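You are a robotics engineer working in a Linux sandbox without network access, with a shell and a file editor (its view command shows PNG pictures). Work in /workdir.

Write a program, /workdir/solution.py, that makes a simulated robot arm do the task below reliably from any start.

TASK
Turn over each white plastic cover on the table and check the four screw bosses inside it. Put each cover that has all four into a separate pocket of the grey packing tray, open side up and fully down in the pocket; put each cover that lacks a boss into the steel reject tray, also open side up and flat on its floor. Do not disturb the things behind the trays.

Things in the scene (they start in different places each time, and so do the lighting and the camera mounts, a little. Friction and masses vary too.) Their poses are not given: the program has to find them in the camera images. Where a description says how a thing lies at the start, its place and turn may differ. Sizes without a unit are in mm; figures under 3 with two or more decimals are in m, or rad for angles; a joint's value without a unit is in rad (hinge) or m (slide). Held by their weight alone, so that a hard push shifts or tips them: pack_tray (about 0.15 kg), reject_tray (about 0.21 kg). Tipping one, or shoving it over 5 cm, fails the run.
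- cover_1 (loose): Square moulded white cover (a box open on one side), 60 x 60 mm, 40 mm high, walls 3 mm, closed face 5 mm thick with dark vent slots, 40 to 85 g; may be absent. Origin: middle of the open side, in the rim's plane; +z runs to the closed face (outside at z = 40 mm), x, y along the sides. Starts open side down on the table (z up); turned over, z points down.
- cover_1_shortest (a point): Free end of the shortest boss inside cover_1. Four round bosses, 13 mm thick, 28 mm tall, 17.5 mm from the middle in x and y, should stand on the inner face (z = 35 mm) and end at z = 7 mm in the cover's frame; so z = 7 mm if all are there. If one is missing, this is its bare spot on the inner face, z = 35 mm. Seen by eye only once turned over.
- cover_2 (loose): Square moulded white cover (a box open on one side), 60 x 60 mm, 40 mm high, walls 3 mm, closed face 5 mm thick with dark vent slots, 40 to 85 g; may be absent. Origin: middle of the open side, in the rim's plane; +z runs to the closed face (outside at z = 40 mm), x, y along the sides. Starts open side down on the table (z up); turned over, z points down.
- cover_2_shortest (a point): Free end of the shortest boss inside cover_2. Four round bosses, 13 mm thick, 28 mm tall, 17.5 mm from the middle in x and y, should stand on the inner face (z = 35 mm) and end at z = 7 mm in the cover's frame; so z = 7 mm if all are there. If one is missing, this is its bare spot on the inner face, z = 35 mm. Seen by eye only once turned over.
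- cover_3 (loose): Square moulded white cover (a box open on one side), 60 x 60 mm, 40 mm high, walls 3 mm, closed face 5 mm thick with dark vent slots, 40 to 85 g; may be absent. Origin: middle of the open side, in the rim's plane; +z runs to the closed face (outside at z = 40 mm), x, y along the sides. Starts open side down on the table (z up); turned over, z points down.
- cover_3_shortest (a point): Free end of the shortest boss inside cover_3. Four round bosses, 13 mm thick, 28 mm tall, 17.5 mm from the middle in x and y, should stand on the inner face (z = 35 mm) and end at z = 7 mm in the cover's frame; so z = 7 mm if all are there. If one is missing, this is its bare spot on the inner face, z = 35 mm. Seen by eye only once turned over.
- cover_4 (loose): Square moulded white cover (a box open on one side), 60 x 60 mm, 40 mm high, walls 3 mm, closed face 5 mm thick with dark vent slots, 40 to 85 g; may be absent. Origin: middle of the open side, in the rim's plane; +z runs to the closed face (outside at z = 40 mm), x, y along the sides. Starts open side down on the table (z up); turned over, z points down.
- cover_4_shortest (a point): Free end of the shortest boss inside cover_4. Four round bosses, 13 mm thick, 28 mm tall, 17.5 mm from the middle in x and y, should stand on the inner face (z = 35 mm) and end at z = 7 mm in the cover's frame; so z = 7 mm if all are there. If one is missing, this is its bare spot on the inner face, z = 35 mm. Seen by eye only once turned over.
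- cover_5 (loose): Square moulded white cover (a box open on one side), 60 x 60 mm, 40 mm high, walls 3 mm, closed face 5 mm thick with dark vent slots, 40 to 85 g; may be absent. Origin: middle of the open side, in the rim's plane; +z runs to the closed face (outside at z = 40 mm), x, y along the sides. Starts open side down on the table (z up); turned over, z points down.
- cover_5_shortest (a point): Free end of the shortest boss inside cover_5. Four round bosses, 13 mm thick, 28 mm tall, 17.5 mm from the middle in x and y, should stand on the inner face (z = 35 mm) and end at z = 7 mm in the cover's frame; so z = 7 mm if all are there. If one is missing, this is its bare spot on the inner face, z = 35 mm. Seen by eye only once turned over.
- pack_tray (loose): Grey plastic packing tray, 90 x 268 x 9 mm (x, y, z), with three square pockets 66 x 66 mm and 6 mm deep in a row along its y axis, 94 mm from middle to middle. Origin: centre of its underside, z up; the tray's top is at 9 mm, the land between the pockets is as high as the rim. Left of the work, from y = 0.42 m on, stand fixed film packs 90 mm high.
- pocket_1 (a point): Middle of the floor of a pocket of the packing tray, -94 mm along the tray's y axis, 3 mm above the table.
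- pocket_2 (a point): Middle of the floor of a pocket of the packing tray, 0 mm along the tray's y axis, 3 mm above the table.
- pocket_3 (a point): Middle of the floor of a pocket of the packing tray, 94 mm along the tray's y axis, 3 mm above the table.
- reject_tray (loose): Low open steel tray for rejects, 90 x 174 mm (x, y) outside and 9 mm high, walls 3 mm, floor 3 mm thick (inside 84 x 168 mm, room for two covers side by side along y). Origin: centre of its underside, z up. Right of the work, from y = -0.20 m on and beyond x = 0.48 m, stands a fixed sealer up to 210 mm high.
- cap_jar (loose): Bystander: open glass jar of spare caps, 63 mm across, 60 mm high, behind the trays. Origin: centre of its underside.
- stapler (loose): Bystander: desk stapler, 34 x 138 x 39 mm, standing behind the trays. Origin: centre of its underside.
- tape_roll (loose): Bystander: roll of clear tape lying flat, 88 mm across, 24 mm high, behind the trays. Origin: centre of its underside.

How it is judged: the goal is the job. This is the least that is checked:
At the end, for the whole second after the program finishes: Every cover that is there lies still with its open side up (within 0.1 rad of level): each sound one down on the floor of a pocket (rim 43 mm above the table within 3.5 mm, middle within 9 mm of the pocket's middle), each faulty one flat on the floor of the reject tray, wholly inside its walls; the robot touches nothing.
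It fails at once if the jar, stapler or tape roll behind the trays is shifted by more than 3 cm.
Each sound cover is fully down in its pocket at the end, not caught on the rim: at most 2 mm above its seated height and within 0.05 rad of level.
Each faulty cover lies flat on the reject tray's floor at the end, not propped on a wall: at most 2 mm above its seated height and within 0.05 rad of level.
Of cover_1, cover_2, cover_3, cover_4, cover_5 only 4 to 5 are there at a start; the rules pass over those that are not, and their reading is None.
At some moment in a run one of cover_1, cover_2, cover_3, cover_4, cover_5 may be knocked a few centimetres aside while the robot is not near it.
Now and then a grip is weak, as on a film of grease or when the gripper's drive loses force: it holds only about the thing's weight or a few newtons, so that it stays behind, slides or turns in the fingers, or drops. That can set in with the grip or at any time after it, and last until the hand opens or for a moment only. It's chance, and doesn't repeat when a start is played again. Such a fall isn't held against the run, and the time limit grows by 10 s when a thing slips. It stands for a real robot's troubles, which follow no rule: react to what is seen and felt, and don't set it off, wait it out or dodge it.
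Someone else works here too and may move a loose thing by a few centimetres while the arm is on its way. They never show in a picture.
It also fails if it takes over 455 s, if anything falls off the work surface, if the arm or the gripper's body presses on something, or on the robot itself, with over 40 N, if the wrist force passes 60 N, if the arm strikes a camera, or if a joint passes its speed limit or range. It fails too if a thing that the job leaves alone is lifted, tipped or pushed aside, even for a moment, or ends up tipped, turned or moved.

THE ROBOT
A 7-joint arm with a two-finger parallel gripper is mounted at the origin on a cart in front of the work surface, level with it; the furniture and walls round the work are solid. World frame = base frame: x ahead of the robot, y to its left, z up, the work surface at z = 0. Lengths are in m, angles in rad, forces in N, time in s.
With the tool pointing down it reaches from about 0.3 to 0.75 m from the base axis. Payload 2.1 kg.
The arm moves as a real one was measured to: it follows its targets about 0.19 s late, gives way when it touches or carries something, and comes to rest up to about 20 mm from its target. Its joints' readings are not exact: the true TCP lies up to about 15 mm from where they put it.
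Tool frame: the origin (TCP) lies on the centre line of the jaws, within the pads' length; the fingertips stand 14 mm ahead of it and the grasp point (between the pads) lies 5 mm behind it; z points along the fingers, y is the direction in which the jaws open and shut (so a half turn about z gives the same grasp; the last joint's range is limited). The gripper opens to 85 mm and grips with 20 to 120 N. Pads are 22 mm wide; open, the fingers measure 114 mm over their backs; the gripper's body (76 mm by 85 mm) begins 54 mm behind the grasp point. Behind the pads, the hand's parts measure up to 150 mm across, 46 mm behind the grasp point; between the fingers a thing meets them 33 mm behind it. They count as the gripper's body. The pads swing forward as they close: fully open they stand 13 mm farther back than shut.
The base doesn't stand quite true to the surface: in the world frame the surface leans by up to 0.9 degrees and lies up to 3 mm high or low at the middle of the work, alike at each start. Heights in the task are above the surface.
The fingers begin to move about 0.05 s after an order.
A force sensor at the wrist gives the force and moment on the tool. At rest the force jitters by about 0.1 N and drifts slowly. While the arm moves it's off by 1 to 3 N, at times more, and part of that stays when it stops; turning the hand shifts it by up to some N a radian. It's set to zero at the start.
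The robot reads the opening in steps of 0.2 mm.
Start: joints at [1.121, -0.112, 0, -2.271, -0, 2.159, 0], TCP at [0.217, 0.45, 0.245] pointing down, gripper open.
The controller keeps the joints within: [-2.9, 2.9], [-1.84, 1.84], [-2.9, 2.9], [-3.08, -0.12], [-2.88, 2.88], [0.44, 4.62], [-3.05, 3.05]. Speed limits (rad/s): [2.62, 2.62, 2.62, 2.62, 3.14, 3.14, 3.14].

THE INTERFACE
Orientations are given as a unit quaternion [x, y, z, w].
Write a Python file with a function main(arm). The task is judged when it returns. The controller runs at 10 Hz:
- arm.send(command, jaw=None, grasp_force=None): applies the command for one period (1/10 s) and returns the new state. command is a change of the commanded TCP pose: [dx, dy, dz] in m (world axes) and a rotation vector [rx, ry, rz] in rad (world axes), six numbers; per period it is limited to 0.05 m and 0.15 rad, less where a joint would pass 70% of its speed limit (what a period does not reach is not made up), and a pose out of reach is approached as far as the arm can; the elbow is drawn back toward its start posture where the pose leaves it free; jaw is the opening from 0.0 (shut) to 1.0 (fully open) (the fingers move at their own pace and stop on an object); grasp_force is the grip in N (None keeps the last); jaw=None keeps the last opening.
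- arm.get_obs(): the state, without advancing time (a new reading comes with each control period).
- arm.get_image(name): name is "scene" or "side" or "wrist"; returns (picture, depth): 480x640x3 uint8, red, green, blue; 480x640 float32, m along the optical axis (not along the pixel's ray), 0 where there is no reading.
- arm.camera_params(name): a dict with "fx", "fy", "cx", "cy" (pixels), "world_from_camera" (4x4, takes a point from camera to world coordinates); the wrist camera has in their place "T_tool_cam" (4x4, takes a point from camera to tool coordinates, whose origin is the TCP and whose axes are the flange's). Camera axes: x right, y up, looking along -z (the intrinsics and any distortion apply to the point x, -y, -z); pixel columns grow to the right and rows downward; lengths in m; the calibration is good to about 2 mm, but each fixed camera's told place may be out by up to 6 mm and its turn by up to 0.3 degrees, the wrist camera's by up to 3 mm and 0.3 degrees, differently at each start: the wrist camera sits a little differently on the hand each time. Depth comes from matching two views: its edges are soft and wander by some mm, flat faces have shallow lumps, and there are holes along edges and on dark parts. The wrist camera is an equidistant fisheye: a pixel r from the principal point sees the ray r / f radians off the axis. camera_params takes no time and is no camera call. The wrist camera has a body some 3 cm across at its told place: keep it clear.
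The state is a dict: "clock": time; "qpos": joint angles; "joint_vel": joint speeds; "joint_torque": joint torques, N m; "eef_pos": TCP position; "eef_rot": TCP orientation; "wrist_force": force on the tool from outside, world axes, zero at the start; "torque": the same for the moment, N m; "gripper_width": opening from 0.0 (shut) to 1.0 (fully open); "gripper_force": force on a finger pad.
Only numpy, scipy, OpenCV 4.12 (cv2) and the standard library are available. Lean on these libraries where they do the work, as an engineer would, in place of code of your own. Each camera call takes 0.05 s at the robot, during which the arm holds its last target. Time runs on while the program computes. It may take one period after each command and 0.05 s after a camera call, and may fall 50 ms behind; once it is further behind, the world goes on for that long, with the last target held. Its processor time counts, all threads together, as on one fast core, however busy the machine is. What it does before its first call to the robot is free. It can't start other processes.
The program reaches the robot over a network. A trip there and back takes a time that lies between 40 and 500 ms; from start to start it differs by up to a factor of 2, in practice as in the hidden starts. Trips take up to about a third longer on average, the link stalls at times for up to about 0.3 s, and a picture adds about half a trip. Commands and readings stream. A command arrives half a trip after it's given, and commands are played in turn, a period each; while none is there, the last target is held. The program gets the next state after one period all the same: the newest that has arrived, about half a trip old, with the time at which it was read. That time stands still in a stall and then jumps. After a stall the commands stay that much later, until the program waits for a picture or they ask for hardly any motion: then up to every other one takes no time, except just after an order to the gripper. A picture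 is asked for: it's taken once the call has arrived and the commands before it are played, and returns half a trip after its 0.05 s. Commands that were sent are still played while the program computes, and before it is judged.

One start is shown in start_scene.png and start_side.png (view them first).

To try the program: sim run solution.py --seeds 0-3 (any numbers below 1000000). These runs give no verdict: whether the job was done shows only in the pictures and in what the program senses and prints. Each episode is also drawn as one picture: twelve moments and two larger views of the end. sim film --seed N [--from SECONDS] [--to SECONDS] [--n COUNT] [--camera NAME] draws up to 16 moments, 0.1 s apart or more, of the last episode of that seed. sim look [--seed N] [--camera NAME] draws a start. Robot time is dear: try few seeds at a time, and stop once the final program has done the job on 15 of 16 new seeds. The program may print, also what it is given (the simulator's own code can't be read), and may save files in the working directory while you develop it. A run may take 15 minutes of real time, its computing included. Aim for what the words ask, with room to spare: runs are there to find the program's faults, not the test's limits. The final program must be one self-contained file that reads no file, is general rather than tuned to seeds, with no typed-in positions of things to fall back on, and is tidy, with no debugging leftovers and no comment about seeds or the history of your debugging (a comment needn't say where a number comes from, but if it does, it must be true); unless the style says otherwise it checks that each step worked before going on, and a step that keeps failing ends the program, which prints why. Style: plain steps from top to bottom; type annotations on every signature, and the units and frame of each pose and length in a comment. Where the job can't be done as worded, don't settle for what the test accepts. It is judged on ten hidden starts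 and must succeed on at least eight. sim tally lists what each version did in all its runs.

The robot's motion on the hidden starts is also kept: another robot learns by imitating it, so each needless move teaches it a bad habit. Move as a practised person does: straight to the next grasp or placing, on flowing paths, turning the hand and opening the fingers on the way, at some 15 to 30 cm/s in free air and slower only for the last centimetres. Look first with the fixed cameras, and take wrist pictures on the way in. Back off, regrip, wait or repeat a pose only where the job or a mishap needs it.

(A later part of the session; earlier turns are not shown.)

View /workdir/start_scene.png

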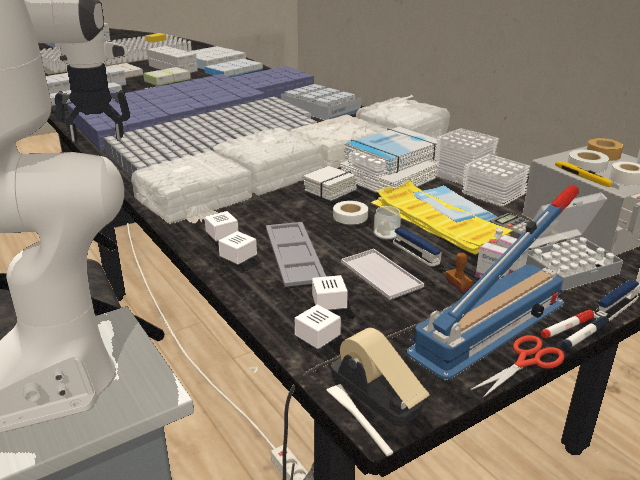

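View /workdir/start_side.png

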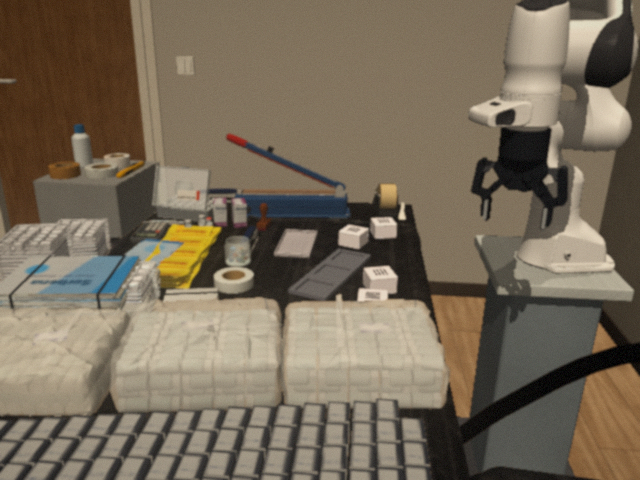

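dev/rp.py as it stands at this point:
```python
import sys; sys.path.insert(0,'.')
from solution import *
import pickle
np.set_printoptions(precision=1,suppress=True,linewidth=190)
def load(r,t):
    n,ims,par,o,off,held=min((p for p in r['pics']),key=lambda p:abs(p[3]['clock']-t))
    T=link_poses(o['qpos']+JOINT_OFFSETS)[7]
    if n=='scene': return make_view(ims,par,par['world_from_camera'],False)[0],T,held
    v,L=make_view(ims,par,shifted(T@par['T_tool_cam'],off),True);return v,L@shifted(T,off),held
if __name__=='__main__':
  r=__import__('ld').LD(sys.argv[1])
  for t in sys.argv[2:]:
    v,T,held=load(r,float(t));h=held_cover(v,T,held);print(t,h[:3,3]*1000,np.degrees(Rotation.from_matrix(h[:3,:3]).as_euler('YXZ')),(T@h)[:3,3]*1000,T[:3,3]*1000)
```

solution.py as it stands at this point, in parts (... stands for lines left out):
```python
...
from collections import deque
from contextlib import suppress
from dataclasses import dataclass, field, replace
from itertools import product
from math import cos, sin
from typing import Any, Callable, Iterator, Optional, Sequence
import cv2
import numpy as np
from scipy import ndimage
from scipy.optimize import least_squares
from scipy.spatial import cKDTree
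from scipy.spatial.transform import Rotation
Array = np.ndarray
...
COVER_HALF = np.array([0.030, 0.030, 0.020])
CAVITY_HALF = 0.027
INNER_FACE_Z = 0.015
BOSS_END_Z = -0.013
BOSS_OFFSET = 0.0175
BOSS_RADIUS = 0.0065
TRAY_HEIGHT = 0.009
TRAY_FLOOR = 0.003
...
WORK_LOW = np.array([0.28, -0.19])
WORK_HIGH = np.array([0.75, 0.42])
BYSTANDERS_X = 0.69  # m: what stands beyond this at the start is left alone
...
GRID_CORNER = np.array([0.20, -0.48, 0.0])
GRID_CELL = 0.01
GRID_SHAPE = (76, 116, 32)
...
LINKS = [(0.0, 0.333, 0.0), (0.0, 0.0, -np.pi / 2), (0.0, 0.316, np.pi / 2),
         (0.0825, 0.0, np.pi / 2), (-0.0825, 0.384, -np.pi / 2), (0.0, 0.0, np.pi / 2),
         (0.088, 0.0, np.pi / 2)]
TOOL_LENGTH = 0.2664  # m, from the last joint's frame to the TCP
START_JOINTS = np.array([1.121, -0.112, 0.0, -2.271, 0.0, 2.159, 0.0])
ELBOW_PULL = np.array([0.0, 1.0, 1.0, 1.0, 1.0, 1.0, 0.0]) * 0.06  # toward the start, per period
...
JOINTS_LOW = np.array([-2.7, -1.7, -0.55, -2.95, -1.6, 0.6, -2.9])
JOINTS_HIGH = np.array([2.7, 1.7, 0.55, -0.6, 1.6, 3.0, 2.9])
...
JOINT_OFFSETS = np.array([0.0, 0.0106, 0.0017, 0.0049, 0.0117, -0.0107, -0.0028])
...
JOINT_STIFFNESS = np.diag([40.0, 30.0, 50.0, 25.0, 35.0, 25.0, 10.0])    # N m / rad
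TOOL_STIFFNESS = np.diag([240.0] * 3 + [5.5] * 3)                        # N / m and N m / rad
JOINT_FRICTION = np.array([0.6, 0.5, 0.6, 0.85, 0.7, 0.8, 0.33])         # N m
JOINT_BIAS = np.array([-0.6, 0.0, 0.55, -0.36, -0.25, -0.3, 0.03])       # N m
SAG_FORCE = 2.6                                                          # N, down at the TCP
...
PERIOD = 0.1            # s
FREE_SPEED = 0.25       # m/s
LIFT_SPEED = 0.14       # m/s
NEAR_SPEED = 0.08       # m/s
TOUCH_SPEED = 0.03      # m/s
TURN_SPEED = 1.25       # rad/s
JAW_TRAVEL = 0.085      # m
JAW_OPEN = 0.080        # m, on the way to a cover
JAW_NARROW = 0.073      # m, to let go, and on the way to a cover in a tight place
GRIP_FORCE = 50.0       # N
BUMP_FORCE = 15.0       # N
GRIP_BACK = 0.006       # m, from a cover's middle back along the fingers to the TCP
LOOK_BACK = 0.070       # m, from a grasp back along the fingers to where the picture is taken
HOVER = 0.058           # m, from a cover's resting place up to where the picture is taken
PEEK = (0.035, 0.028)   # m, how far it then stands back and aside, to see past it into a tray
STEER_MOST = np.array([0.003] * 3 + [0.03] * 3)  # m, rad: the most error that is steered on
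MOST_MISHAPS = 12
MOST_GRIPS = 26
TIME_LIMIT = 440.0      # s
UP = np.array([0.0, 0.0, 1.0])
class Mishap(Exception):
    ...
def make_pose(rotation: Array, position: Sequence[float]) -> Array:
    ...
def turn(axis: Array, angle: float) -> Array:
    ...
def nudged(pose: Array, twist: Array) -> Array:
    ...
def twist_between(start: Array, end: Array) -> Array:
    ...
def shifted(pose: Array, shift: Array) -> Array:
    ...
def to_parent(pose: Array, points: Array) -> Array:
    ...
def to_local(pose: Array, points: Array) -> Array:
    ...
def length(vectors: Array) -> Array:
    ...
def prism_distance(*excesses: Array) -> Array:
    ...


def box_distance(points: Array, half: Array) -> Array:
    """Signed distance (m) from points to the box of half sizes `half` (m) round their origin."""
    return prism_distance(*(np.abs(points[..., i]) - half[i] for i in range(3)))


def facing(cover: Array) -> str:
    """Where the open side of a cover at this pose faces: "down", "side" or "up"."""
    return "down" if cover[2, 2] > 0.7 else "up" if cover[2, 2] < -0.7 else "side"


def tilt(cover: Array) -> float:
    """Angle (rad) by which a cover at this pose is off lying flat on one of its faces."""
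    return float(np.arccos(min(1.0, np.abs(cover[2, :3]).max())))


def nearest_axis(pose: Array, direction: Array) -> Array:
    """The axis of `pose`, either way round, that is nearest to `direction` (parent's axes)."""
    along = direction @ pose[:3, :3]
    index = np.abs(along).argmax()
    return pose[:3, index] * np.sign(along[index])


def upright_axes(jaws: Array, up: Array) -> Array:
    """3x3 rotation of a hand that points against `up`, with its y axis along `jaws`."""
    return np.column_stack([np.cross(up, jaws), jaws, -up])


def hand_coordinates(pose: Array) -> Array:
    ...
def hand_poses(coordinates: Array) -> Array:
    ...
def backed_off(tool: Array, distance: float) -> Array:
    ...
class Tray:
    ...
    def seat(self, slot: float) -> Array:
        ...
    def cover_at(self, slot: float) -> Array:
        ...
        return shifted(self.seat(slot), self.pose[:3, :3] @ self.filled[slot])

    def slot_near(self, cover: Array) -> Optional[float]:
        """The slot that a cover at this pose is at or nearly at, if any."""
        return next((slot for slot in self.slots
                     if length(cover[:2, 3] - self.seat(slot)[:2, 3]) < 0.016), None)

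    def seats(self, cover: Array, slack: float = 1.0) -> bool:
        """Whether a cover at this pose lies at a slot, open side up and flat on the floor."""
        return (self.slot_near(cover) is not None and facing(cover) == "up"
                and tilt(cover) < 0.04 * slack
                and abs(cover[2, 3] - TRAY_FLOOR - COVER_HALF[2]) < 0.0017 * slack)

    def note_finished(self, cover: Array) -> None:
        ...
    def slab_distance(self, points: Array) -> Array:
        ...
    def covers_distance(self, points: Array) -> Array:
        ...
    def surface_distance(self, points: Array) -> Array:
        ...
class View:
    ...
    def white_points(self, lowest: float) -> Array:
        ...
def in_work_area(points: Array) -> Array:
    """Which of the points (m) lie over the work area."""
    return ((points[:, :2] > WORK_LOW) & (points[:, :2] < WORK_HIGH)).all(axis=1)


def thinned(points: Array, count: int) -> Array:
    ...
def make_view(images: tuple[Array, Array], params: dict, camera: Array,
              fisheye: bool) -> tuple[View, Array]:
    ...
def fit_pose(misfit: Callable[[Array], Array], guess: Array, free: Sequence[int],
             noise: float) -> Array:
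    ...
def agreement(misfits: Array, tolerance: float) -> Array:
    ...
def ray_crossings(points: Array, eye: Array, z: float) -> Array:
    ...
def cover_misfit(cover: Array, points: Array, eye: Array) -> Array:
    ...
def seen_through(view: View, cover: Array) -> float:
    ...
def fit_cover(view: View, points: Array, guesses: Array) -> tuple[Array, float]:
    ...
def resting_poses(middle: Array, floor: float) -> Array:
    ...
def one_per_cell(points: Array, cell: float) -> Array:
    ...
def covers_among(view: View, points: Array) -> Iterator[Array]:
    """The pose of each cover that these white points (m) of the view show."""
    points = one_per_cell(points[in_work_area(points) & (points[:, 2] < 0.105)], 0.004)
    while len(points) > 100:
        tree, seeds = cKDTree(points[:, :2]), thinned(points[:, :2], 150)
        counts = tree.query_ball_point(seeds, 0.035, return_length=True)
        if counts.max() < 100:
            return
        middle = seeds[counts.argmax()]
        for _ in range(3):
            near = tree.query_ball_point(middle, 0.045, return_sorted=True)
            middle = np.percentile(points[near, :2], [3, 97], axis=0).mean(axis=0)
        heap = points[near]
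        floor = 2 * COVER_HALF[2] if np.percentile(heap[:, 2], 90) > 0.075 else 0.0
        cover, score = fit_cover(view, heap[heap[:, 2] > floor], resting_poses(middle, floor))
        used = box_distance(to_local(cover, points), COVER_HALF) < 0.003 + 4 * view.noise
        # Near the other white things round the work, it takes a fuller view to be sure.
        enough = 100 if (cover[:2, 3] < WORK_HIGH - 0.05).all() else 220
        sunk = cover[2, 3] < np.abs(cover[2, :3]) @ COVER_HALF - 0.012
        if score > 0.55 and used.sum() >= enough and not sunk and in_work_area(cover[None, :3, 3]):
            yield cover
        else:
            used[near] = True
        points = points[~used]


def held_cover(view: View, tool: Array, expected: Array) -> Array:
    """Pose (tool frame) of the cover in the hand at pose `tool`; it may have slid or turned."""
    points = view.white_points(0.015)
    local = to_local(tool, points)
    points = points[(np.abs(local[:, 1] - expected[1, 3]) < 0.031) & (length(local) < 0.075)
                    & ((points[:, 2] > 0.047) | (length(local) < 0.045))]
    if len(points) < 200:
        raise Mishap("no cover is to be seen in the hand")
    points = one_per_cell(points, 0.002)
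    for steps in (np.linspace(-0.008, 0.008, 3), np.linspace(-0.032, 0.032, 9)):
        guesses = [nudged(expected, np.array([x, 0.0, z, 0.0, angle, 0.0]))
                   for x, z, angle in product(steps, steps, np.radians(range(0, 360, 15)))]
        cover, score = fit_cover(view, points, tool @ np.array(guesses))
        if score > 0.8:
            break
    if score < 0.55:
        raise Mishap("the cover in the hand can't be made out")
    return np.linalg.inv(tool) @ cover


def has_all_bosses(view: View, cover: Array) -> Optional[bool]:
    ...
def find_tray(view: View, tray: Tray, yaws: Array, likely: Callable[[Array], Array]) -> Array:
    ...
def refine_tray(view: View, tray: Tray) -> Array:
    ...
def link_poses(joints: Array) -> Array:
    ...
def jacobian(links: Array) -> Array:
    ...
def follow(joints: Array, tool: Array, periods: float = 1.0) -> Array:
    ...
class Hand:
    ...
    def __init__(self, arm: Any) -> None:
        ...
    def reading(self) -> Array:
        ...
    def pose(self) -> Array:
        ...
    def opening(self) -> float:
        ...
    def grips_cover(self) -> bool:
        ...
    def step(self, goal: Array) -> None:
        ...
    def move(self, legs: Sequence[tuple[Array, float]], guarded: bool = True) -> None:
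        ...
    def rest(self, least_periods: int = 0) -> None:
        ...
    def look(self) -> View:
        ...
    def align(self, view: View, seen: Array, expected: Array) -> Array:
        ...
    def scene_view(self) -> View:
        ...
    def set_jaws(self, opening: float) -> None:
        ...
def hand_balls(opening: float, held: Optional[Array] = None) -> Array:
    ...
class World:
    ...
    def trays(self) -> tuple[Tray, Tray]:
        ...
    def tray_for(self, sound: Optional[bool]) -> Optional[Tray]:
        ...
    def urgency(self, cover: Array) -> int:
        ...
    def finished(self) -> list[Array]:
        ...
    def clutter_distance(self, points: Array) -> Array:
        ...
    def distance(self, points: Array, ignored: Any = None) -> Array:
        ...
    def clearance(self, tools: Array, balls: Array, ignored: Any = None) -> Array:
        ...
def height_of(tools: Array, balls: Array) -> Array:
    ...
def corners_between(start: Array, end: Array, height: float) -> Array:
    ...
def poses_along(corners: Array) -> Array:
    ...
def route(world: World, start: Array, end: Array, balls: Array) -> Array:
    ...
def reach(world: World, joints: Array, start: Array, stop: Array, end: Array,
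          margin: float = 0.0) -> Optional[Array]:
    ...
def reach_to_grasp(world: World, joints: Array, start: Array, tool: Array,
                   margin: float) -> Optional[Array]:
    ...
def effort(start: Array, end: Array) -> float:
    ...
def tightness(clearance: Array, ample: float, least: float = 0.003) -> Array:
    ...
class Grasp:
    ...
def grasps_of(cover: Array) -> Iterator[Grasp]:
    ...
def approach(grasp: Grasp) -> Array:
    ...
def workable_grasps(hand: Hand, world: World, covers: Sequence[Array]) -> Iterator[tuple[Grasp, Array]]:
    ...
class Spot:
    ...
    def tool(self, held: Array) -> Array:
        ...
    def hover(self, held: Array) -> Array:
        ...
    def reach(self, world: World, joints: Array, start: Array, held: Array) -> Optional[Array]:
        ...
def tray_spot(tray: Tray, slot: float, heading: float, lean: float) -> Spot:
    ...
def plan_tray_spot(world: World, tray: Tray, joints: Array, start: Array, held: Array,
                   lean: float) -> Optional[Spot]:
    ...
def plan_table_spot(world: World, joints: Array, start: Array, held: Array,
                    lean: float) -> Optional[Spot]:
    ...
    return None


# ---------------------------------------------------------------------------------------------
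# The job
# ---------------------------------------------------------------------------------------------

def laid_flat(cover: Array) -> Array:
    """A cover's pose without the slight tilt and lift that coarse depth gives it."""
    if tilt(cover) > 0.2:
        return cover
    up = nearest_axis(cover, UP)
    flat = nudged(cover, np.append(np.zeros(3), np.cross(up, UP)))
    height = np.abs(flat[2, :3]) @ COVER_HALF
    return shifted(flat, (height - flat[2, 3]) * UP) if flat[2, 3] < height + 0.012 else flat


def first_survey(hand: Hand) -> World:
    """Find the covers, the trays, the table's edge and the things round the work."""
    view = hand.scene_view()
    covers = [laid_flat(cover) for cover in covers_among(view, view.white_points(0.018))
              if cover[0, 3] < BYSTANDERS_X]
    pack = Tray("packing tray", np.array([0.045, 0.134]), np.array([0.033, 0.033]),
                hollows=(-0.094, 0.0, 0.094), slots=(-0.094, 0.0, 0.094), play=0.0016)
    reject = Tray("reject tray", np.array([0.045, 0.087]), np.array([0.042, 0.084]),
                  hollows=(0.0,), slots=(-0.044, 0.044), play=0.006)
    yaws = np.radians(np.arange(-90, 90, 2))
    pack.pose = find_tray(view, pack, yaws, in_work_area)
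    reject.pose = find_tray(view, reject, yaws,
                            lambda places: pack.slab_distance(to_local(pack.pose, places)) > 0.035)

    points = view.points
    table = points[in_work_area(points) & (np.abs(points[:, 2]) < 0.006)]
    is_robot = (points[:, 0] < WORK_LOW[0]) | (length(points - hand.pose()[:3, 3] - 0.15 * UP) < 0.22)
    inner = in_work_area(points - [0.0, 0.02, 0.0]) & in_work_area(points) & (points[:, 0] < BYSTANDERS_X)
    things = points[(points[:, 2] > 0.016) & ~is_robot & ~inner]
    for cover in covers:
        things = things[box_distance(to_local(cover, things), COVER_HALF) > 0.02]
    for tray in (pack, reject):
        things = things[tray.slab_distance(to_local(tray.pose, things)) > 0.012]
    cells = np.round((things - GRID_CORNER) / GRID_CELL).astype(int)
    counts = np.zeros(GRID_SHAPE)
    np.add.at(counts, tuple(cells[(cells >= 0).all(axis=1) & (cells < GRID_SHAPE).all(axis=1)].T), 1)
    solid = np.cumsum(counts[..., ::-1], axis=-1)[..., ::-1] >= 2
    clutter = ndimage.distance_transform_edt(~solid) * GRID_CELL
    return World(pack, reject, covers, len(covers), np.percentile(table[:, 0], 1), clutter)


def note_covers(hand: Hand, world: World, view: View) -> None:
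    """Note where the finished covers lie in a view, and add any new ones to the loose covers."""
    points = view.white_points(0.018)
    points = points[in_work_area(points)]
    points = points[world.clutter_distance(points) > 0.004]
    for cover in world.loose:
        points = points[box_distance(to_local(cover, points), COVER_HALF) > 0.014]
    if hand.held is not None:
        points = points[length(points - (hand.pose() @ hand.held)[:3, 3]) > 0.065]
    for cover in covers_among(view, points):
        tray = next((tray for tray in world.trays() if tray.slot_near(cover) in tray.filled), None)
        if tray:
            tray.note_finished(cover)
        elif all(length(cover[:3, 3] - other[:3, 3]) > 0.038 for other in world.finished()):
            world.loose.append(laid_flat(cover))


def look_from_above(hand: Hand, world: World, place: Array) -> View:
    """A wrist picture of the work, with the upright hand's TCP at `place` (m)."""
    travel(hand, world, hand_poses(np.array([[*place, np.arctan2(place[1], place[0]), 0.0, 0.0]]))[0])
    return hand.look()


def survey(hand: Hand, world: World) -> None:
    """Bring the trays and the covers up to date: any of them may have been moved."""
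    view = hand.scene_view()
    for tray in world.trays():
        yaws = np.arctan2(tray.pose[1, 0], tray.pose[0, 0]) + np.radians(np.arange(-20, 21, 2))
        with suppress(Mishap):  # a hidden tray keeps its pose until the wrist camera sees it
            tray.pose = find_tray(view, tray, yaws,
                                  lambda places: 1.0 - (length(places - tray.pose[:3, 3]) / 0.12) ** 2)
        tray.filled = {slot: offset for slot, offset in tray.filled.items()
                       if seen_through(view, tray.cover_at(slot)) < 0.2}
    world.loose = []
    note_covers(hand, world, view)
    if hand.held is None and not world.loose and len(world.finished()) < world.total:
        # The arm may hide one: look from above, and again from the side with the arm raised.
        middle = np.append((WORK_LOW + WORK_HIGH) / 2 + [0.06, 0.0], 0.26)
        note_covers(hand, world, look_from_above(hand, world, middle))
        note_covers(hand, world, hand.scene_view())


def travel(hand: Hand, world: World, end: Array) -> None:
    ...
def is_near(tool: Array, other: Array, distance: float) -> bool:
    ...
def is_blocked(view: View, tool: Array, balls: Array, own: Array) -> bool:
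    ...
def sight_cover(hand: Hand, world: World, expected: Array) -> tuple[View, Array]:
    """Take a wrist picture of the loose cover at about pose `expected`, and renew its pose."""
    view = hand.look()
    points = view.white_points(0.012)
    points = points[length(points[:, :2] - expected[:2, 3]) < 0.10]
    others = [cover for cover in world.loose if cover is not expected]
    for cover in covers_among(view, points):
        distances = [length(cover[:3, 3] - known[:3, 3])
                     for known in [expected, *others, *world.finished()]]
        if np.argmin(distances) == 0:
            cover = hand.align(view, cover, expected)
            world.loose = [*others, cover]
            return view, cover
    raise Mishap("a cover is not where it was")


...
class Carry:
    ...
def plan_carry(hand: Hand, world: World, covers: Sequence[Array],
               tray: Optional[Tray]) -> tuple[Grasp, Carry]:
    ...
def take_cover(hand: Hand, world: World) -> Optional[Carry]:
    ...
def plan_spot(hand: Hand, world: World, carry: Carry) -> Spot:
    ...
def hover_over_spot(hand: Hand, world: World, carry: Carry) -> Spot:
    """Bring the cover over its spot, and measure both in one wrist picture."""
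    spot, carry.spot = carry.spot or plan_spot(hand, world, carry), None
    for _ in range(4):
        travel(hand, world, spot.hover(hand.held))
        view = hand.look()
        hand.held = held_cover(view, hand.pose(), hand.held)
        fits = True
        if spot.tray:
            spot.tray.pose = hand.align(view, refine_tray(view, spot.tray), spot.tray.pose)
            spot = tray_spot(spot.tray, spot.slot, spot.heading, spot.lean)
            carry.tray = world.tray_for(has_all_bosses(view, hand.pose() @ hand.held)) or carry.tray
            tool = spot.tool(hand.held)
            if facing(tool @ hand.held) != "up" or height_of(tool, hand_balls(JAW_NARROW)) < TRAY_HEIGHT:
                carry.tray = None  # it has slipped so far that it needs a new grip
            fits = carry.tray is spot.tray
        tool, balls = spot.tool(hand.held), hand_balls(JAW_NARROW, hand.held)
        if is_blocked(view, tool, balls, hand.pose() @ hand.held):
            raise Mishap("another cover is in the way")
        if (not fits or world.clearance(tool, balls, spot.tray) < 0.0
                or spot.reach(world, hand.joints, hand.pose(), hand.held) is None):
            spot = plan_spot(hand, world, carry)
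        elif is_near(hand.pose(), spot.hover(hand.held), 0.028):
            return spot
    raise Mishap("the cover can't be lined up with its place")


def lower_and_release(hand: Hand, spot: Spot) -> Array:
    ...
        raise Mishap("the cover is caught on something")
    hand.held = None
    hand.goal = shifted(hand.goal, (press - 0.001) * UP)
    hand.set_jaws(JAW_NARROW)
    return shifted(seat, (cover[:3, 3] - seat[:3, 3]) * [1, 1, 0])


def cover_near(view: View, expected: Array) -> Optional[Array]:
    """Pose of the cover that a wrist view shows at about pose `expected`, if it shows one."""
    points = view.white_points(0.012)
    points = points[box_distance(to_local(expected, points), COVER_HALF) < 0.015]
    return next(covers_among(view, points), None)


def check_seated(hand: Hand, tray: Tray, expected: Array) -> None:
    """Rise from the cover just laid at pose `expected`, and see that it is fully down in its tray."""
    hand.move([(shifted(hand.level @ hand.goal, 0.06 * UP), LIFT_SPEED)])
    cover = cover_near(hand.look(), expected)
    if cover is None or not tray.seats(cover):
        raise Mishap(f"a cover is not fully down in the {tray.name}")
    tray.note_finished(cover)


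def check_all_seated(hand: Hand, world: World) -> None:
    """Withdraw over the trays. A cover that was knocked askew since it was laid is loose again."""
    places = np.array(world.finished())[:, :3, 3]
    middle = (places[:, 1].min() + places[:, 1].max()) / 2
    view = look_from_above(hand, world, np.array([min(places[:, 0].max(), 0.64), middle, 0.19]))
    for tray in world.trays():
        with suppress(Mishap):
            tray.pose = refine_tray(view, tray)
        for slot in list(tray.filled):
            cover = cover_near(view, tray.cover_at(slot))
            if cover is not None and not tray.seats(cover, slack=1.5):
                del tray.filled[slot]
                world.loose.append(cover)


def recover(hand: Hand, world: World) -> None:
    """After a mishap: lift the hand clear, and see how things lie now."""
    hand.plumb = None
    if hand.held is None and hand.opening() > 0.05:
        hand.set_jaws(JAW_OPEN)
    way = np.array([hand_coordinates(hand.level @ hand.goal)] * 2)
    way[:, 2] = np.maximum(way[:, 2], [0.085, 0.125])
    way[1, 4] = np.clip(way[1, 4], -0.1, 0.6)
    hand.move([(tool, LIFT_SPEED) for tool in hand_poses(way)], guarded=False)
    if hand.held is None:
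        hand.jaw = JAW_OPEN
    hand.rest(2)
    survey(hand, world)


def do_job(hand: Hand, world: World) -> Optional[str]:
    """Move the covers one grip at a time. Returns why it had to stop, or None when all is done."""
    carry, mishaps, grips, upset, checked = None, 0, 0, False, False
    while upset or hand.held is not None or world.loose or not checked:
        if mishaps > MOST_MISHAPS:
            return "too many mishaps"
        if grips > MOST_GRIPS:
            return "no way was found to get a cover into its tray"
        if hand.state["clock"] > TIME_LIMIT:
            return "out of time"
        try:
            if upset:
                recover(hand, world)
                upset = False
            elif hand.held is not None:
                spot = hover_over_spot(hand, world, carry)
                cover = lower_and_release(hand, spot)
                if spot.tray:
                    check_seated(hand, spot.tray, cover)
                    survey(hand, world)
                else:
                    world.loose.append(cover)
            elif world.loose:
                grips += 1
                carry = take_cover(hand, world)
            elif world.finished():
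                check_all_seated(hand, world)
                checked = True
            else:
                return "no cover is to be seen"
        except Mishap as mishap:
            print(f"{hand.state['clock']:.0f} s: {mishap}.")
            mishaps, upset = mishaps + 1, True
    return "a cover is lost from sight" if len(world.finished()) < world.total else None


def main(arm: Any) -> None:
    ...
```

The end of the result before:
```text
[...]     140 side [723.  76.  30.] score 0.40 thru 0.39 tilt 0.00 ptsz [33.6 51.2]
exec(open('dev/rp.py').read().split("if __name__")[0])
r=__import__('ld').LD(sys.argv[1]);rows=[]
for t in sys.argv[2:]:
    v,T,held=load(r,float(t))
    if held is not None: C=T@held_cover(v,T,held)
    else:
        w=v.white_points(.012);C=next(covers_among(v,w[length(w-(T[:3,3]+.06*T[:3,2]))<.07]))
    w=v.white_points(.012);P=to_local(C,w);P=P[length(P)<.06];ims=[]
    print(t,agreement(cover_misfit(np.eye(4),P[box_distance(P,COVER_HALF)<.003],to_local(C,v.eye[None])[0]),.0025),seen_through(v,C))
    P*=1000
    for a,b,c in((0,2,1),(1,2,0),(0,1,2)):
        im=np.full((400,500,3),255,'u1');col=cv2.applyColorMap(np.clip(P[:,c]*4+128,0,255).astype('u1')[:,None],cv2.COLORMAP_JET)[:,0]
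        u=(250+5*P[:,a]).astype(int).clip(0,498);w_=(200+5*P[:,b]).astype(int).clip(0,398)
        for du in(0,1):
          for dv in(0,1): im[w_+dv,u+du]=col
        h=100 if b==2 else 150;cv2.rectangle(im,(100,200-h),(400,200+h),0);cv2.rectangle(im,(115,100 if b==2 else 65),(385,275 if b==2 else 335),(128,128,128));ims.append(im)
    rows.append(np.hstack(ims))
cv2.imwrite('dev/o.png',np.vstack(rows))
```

```bash
cd /workdir && cat > dev/t7.py <<'E'
import sys; sys.path.insert(0,'.'); sys.path.insert(0,'dev')
from rp import *; import ld, solution as S
rows=[]
for n,t,xy in (('r_21689233',157.6,(.637,.152)),('r_21689233',159.8,(.637,.152)),('r_21689233',123.6,(.622,.246)),('r_21689233',153.8,(.607,.34))):
    r=ld.LD('dev/'+n);v=load(r,t)[0]
    w=v.white_points(.012);C=next(covers_among(v,w[length(w[:,:2]-xy)<.06]))
    print(tilt(C),C[:3,3]*1000)
    C=laid_flat(C);C[2,3]=.023
    P=to_local(C,v.points);P=P[(np.abs(P[:,:2])<.042).all(1)&(np.abs(P[:,2])<.03)]*1000;ims=[]
    for a,b,c in((0,2,1),(1,2,0),(0,1,2)):
        im=np.full((420,500,3),255,'u1');col=cv2.applyColorMap(np.clip(P[:,c]*4+128,0,255).astype('u1')[:,None],cv2.COLORMAP_JET)[:,0]
        u=(250+5*P[:,a]).astype(int).clip(0,498);w_=(210+5*P[:,b]).astype(int).clip(0,418)
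        for du in(0,1):
          for dv in(0,1): im[w_+dv,u+du]=col
        h=100 if b==2 else 150;cv2.rectangle(im,(100,210-h),(400,210+h),0);cv2.rectangle(im,(115,110 if b==2 else 75),(385,285 if b==2 else 345),(128,128,128));ims.append(im)
    rows.append(np.hstack(ims))
cv2.imwrite('dev/o.png',np.vstack(rows))
E
python3 dev/t7.py
```

View /workdir/dev/o.png

```text
0.06447767147798271 [641.2 148.3  21.3]
0.02396229214877083 [641.2 147.3  23.4]
0.007557129344468424 [625.6 245.6  23. ]
0.011718653868245485 [611.  333.6  23.1]
```

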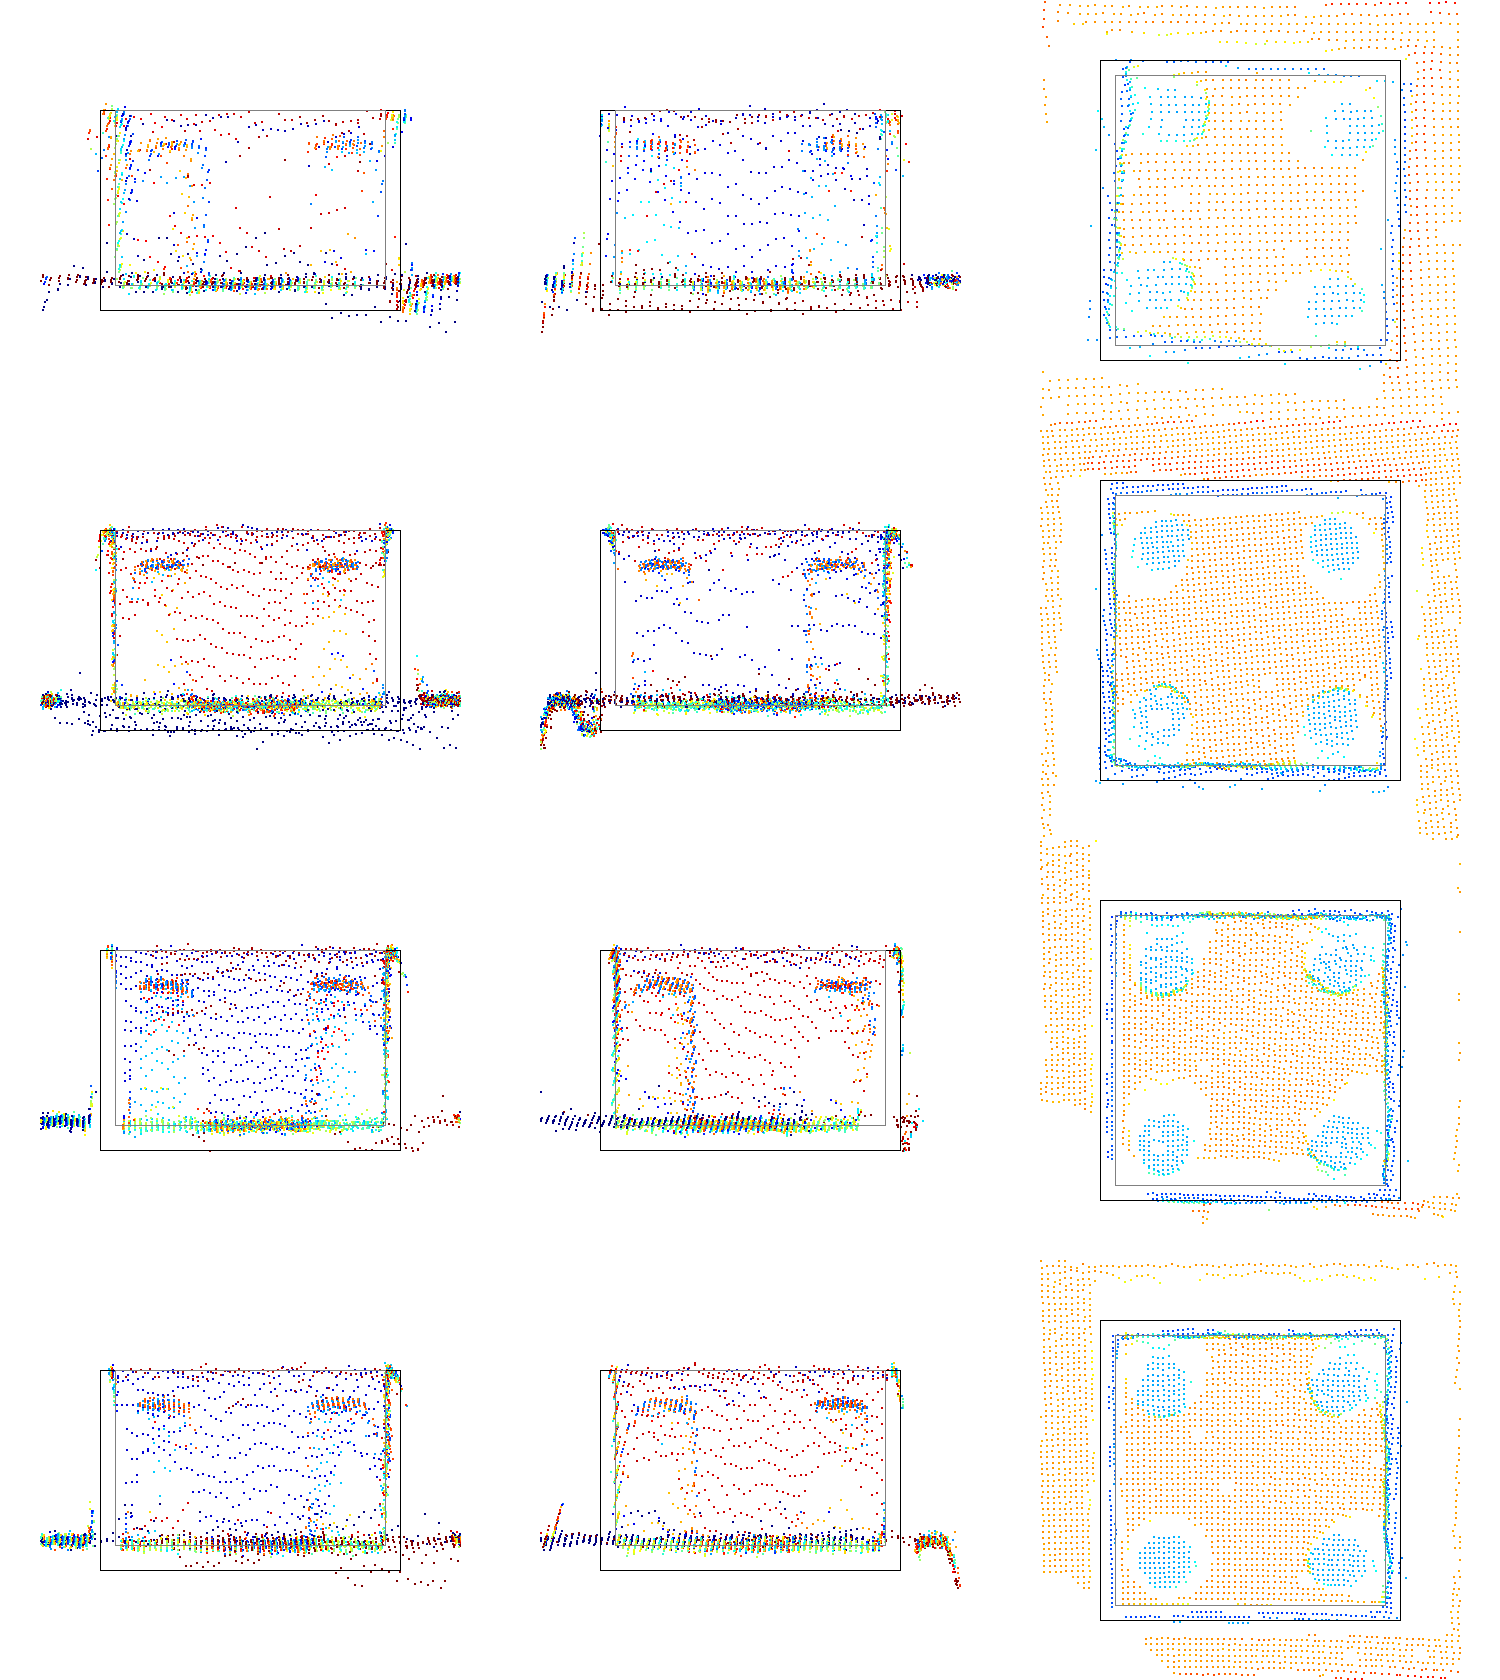

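```bash
cd /workdir && cp solution.py dev/sol_v8.py && cat > dev/e9.py <<'E'
exec(open('dev/ed.py').read())
rep('''        floor = 2 * COVER_HALF[2] if np.percentile(heap[:, 2], 90) > 0.075 else 0.0
''','''        top = np.percentile(heap[:, 2], 90)
        floor = 2 * COVER_HALF[2] if top > 0.075 else 0.0
''')
rep('''        sunk = cover[2, 3] < np.abs(cover[2, :3]) @ COVER_HALF - 0.012
        if score > 0.55 and used.sum() >= enough and not sunk and in_work_area(cover[None, :3, 3]):
''','''        if score > 0.55 and used.sum() >= enough and top > 0.027 and in_work_area(cover[:3, 3]):
''')
rep('''    return ((points[:, :2] > WORK_LOW) & (points[:, :2] < WORK_HIGH)).all(axis=1)''','''    return ((points[..., :2] > WORK_LOW) & (points[..., :2] < WORK_HIGH)).all(axis=-1)''')
rep('''def held_cover(view''','''def trued_by_inside(view: View, cover: Array) -> Array:
    """A cover's pose with height and tilt from its inner face and its bosses' ends.

    From above these show more truly than the walls do. Other covers keep their pose.
    """
    local = to_local(cover, view.points)
    inside = thinned(view.points[box_distance(local, np.full(3, 0.024)) < 0.0], 600)
    if facing(cover) != "up" or len(inside) < 60:
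        return cover

    def misfit(pose: Array) -> Array:
        """Distance (m) of each point from the nearer of the two levels."""
        depth = to_local(pose, inside)[:, 2]
        return depth - np.where(depth > 0.0, INNER_FACE_Z, BOSS_END_Z)

    return fit_pose(misfit, cover, (2, 3, 4), view.noise)


def cover_near(view: View, expected: Array) -> Optional[Array]:
    """Pose of the cover that a wrist view shows at about pose `expected`, if it shows one."""
    points = view.white_points(0.012)
    points = points[box_distance(to_local(expected, points), COVER_HALF) < 0.015]
    return next((trued_by_inside(view, cover) for cover in covers_among(view, points)), None)


def held_cover(view''')
i=s.rindex('def cover_near(');j=s.index('def check_seated');s=s[:i]+s[j:]
rep("cover = hand.align(view, cover, expected)","cover = hand.align(view, trued_by_inside(view, cover), expected)")
between('def note_covers','def look_from_above','''def note_loose(hand: Hand, world: World, view: View) -> None:
    """Add the covers in a view that are not yet known to the loose ones."""
    points = view.white_points(0.018)
    points = points[in_work_area(points)]
    points = points[world.clutter_distance(points) > 0.004]
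    known = world.loose + world.finished()
    for cover in known:
        points = points[box_distance(to_local(cover, points), COVER_HALF) > 0.016]
    if hand.held is not None:
        points = points[length(points - (hand.pose() @ hand.held)[:3, 3]) > 0.065]
    world.loose += [laid_flat(cover) for cover in covers_among(view, points)
                    if all(length(cover[:3, 3] - other[:3, 3]) > 0.038 for other in known)]


def recheck_finished(world: World, view: View, tray: Tray) -> None:
    """Note from a wrist view how a tray's covers lie. One that was knocked askew is loose again."""
    for slot in list(tray.filled):
        cover = cover_near(view, tray.cover_at(slot))
        if cover is not None:
            del tray.filled[slot]
            if tray.seats(cover):
                tray.note_finished(cover)
            else:
                world.loose.append(cover)


''')
rep("note_covers(","note_loose(")
rep('''            raise Mishap("another cover is in the way")''','''            if spot.tray:
                recheck_finished(world, view, spot.tray)
            raise Mishap("another cover is in the way")''')
between('''        for slot in list(tray.filled):
            cover = cover_near(view, tray.cover_at(slot))
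            if cover is not None and not tray.seats''','def recover','''        recheck_finished(world, view, tray)


''')
rep('''Withdraw over the trays. A cover that was knocked askew since it was laid is loose again.''','''Withdraw over the trays, and see that the covers still lie as they were laid.''')
rep("cover: Array, slack: float = 1.0)","cover: Array)")
rep('''                and tilt(cover) < 0.04 * slack
                and abs(cover[2, 3] - TRAY_FLOOR - COVER_HALF[2]) < 0.0017 * slack)''','''                and tilt(cover) < 0.04 and cover[2, 3] < TRAY_FLOOR + COVER_HALF[2] + 0.0017)''')
save()
E
python3 dev/e9.py && cat > dev/t8.py <<'E'
import sys; sys.path.insert(0,'.'); sys.path.insert(0,'dev')
from rp import *; import ld, solution as S, time
for n in sys.argv[1:]:
    r=ld.LD(n); print(n)
    for p in r['pics']:
        if p[0]!='wrist' or p[5] is not None: continue
        t=p[3]['clock'];v,T,_=load(r,t)
        w=v.white_points(.012); w=w[(w[:,0]>.56)&(w[:,0]<.72)]
        out=[]
        for C in covers_among(v,w):
            if facing(C)=='up':
                D=cover_near(v,C)
                out.append('(d%.0f %.3f %.1f -> %s)'%(length(C[:3,3]-v.eye)*1e3,tilt(C),C[2,3]*1e3-23,'None' if D is None else '%.3f %.1f'%(tilt(D),D[2,3]*1e3-23)))
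        if out: print(round(t,1),*out)
E
python3 dev/t8.py dev/r_21689233 dev/r_21622727 dev/r_21672132 dev/r_21692981
```

```text
dev/r_21689233
31.1 (d211 0.004 -0.1 -> 0.007 0.1)
54.7 (d215 0.008 0.1 -> 0.005 -0.0)
79.9 (d207 0.011 0.1 -> 0.005 -0.0) (d289 0.008 0.6 -> 0.026 0.5)
83.9 (d245 0.015 -0.5 -> 0.049 -1.4)
97.3 (d227 0.007 -0.7 -> 0.007 -0.7)
103.6 (d236 0.006 -0.7 -> 0.006 -0.7)
109.6 (d239 0.010 -0.7 -> 0.763 -23.0)
123.6 (d207 0.008 -0.0 -> 0.005 0.0) (d248 0.005 -0.0 -> 0.005 0.1) (d363 0.039 -1.1 -> 0.028 -1.4)
128.1 (d154 0.006 -0.0 -> 0.003 0.1)
141.1 (d167 0.012 -0.0 -> 0.544 -12.5)
153.8 (d239 0.007 -0.1 -> 0.003 0.0) (d210 0.012 0.1 -> 0.003 0.1) (d297 0.014 0.3 -> 0.014 0.3)
157.6 (d338 0.019 -0.4 -> 0.016 0.2) (d319 0.011 -0.4 -> 0.008 0.0) (d361 0.014 -0.6 -> 0.008 -0.0) (d303 0.064 -1.7 -> 0.004 0.1)
159.8 (d219 0.100 4.2 -> 0.039 1.2) (d245 0.008 0.1 -> 0.009 0.1) (d307 0.014 -0.5 -> 0.012 -0.1) (d213 0.035 0.7 -> 0.002 0.0)
170.7 (d216 0.017 -0.1 -> 0.003 -0.1) (d248 0.002 0.1 -> 0.004 0.0) (d309 0.057 0.8 -> 0.021 0.1)
dev/r_21622727
30.8 (d214 0.003 -0.1 -> 0.003 -0.1)
58.4 (d214 0.009 -0.2 -> 0.002 -0.0) (d300 0.012 -0.1 -> 0.024 0.2)
86.2 (d213 0.008 -0.2 -> 0.005 0.0) (d265 0.007 -0.1 -> 0.002 0.0)
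115.6 (d243 0.010 -0.1 -> 0.005 0.0) (d213 0.015 0.1 -> 0.003 0.0)
119.5 (d322 0.011 -0.7 -> 0.007 -0.1) (d316 0.018 -0.5 -> 0.004 -0.2) (d357 0.019 -1.1 -> 0.043 -0.1) (d302 0.012 -0.8 -> 0.007 -0.1)
dev/r_21672132
30.2 (d211 0.011 -0.1 -> 0.004 0.1)
34.3 (d132 0.008 0.2 -> 0.018 0.0)
59.5 (d211 0.015 0.4 -> 0.005 0.1)
72.5 (d283 0.010 -1.0 -> 0.753 -25.6) (d238 0.034 11.0 -> 0.003 -0.6)
86.1 (d149 0.007 -0.2 -> 0.657 -29.9)
99.1 (d211 0.006 -0.2 -> 0.004 0.0) (d350 0.023 -0.9 -> 0.050 0.6)
130.3 (d212 0.007 -0.2 -> 0.004 -0.0) (d243 0.003 -0.0 -> 0.010 0.1) (d352 0.023 -0.8 -> 0.038 -0.1)
148.2 (d244 0.015 -0.8 -> 0.005 -0.9)
161.6 (d243 0.006 0.0 -> 0.009 0.1) (d212 0.009 -0.1 -> 0.007 0.0) (d302 0.026 -0.2 -> 0.019 0.1)
165.8 (d335 0.015 -0.6 -> 0.012 -0.1) (d315 0.044 -1.5 -> 0.003 -0.0) (d379 0.018 -0.1 -> 0.015 -0.0) (d353 0.006 -0.9 -> 0.005 0.3)
dev/r_21692981
30.2 (d213 0.011 -0.1 -> 0.002 0.0)
47.7 (d232 0.038 -0.1 -> 0.038 -0.1)
60.5 (d212 0.065 -0.4 -> 0.004 -0.0)
78.8 (d330 0.018 -1.2 -> 0.025 -1.9)
92.2 (d211 0.009 -0.0 -> 0.001 0.1)
110.3 (d239 0.020 -0.7 -> 0.020 -0.7)
123.5 (d213 0.002 -0.1 -> 0.003 0.0)
138.6 (d406 0.019 -2.1 -> 0.019 -2.1) (d364 0.031 -0.1 -> 0.031 -0.1) (d346 0.017 -1.3 -> 0.017 -1.3)
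164.2 (d242 0.005 -0.1 -> 0.006 0.0) (d334 0.032 -0.2 -> 0.033 -0.2)
167.8 (d257 0.014 -1.1 -> 0.016 -1.2)
172.8 (d245 0.028 -0.5 -> 0.007 -0.3) (d182 0.007 -0.0 -> 0.010 0.1)
177.9 (d193 0.008 -0.0 -> 0.011 0.0) (d259 0.034 -0.3 -> 0.016 -1.1)
184.0 (d187 0.133 2.7 -> 0.013 0.1)
189.5 (d191 0.017 -0.5 -> 0.011 0.0)
196.3 (d306 0.010 -0.2 -> 0.007 0.0) (d392 0.007 -1.4 -> 0.034 0.3) (d351 0.005 -2.9 -> 0.018 0.2) (d314 0.095 1.7 -> 0.003 0.0)
```

```bash
cd /workdir && cat > dev/e10.py <<'E'
exec(open('dev/ed.py').read())
between('def trued_by_inside','def cover_near','''def refitted(view: View, cover: Array) -> Array:
    """A cover's pose fitted again if its open side is up, now with its low inner face too."""
    if facing(cover) != "up":
        return cover
    local = to_local(cover, view.points)
    inside = box_distance(local, np.full(3, 0.024)) < 0.0
    walls = (box_distance(local, COVER_HALF) < 0.003) & (view.points[:, 2] > 0.012) & ~inside
    # The inner face and the bosses' ends show more truly than the walls, so they weigh more.
    points = np.vstack([thinned(view.points[inside], 500), thinned(view.points[walls], 250)])
    poses = [fit_pose(lambda p: cover_misfit(p, points, view.eye), guess, range(6), view.noise)
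             for guess in (cover, laid_flat(cover, TRAY_FLOOR))]
    return poses[agreement(cover_misfit(np.array(poses), points, view.eye), 2 * view.noise).argmax()]


''')
rep("trued_by_inside","refitted")
between('def laid_flat','def first_survey','')
rep('''def upright_axes''','''def laid_flat(cover: Array, floor: float = 0.0) -> Array:
    """A cover's pose without any slight tilt, and without any slight lift off height `floor` (m)."""
    if tilt(cover) > 0.25:
        return cover
    flat = nudged(cover, np.append(np.zeros(3), np.cross(nearest_axis(cover, UP), UP)))
    lift = flat[2, 3] - floor - np.abs(flat[2, :3]) @ COVER_HALF
    return shifted(flat, -lift * UP) if lift < 0.012 else flat


def upright_axes''')
save()
E
python3 dev/e10.py; python3 dev/t8.py dev/r_21689233 dev/r_21622727 dev/r_21672132 dev/r_21692981
```

```text
dev/r_21689233
31.1 (d211 0.004 -0.1 -> 0.009 0.1)
54.7 (d215 0.008 0.1 -> 0.001 -0.0)
79.9 (d207 0.011 0.1 -> 0.005 0.0) (d289 0.008 0.6 -> 0.012 0.5)
83.9 (d245 0.015 -0.5 -> 0.011 -0.2)
97.3 (d227 0.007 -0.7 -> 0.015 -0.5)
103.6 (d236 0.006 -0.7 -> 0.014 -0.0)
109.6 (d239 0.010 -0.7 -> 0.013 0.2)
123.6 (d207 0.008 -0.0 -> 0.005 0.0) (d248 0.005 -0.0 -> 0.007 0.1) (d363 0.039 -1.1 -> 0.047 -1.0)
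128.1 (d154 0.006 -0.0 -> 0.003 0.0)
141.1 (d167 0.012 -0.0 -> 0.013 0.2)
153.8 (d239 0.007 -0.1 -> 0.001 0.0) (d210 0.012 0.1 -> 0.001 0.0) (d297 0.014 0.3 -> 0.021 0.4)
157.6 (d338 0.019 -0.4 -> 0.004 0.1) (d319 0.011 -0.4 -> 0.007 0.0) (d361 0.014 -0.6 -> 0.004 -0.1) (d303 0.064 -1.7 -> 0.005 0.0)
159.8 (d219 0.100 4.2 -> 0.018 0.6) (d245 0.008 0.1 -> 0.007 0.1) (d307 0.014 -0.5 -> 0.012 0.1) (d213 0.035 0.7 -> 0.001 -0.0)
170.7 (d216 0.017 -0.1 -> 0.005 -0.1) (d248 0.002 0.1 -> 0.001 -0.0) (d309 0.057 0.8 -> 0.011 0.3)
dev/r_21622727
30.8 (d214 0.003 -0.1 -> 0.004 -0.0)
58.4 (d214 0.009 -0.2 -> 0.004 -0.0) (d300 0.012 -0.1 -> 0.012 0.1)
86.2 (d213 0.008 -0.2 -> 0.005 -0.0) (d265 0.007 -0.1 -> 0.007 0.0)
115.6 (d243 0.010 -0.1 -> 0.007 0.0) (d213 0.015 0.1 -> 0.005 0.1)
119.5 (d322 0.011 -0.7 -> 0.012 -0.1) (d316 0.018 -0.5 -> 0.000 -0.2) (d357 0.019 -1.1 -> 0.002 -0.2) (d302 0.012 -0.8 -> 0.003 -0.1)
dev/r_21672132
30.2 (d211 0.011 -0.1 -> 0.000 0.0)
34.3 (d132 0.008 0.2 -> 0.010 0.1)
59.5 (d211 0.015 0.4 -> 0.004 0.0)
72.5 (d283 0.010 -1.0 -> 0.013 -0.2) (d238 0.034 11.0 -> 0.006 -0.1)
86.1 (d149 0.007 -0.2 -> 0.004 0.0)
99.1 (d211 0.006 -0.2 -> 0.001 0.0) (d350 0.023 -0.9 -> 0.011 0.3)
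130.3 (d212 0.007 -0.2 -> 0.003 -0.1) (d243 0.003 -0.0 -> 0.005 0.1) (d352 0.023 -0.8 -> 0.018 -0.1)
148.2 (d244 0.015 -0.8 -> 0.007 -0.1)
161.6 (d243 0.006 0.0 -> 0.004 0.1) (d212 0.009 -0.1 -> 0.005 -0.0) (d302 0.026 -0.2 -> 0.006 0.1)
165.8 (d335 0.015 -0.6 -> 0.003 0.0) (d315 0.044 -1.5 -> 0.018 0.1) (d379 0.018 -0.1 -> 0.006 0.0) (d353 0.006 -0.9 -> 0.005 0.2)
dev/r_21692981
30.2 (d213 0.011 -0.1 -> 0.003 -0.0)
47.7 (d232 0.038 -0.1 -> 0.003 -0.4)
60.5 (d212 0.065 -0.4 -> 0.001 0.1)
78.8 (d330 0.018 -1.2 -> 0.025 -1.9)
92.2 (d211 0.009 -0.0 -> 0.006 0.2)
110.3 (d239 0.020 -0.7 -> 0.007 -0.7)
123.5 (d213 0.002 -0.1 -> 0.000 -0.0)
138.6 (d406 0.019 -2.1 -> 0.008 -1.8) (d364 0.031 -0.1 -> 0.017 -1.1) (d346 0.017 -1.3 -> 0.030 -1.0)
164.2 (d242 0.005 -0.1 -> 0.002 0.0) (d334 0.032 -0.2 -> 0.015 0.2)
167.8 (d257 0.014 -1.1 -> 0.003 -0.2)
172.8 (d245 0.028 -0.5 -> 0.005 0.2) (d182 0.007 -0.0 -> 0.004 0.0)
177.9 (d193 0.008 -0.0 -> 0.004 -0.1) (d259 0.034 -0.3 -> 0.007 -0.3)
184.0 (d187 0.133 2.7 -> 0.008 0.0)
189.5 (d191 0.017 -0.5 -> 0.006 -0.0)
196.3 (d306 0.010 -0.2 -> 0.011 0.0) (d392 0.007 -1.4 -> 0.017 0.0) (d351 0.005 -2.9 -> 0.007 0.1) (d314 0.095 1.7 -> 0.012 -0.0)
```

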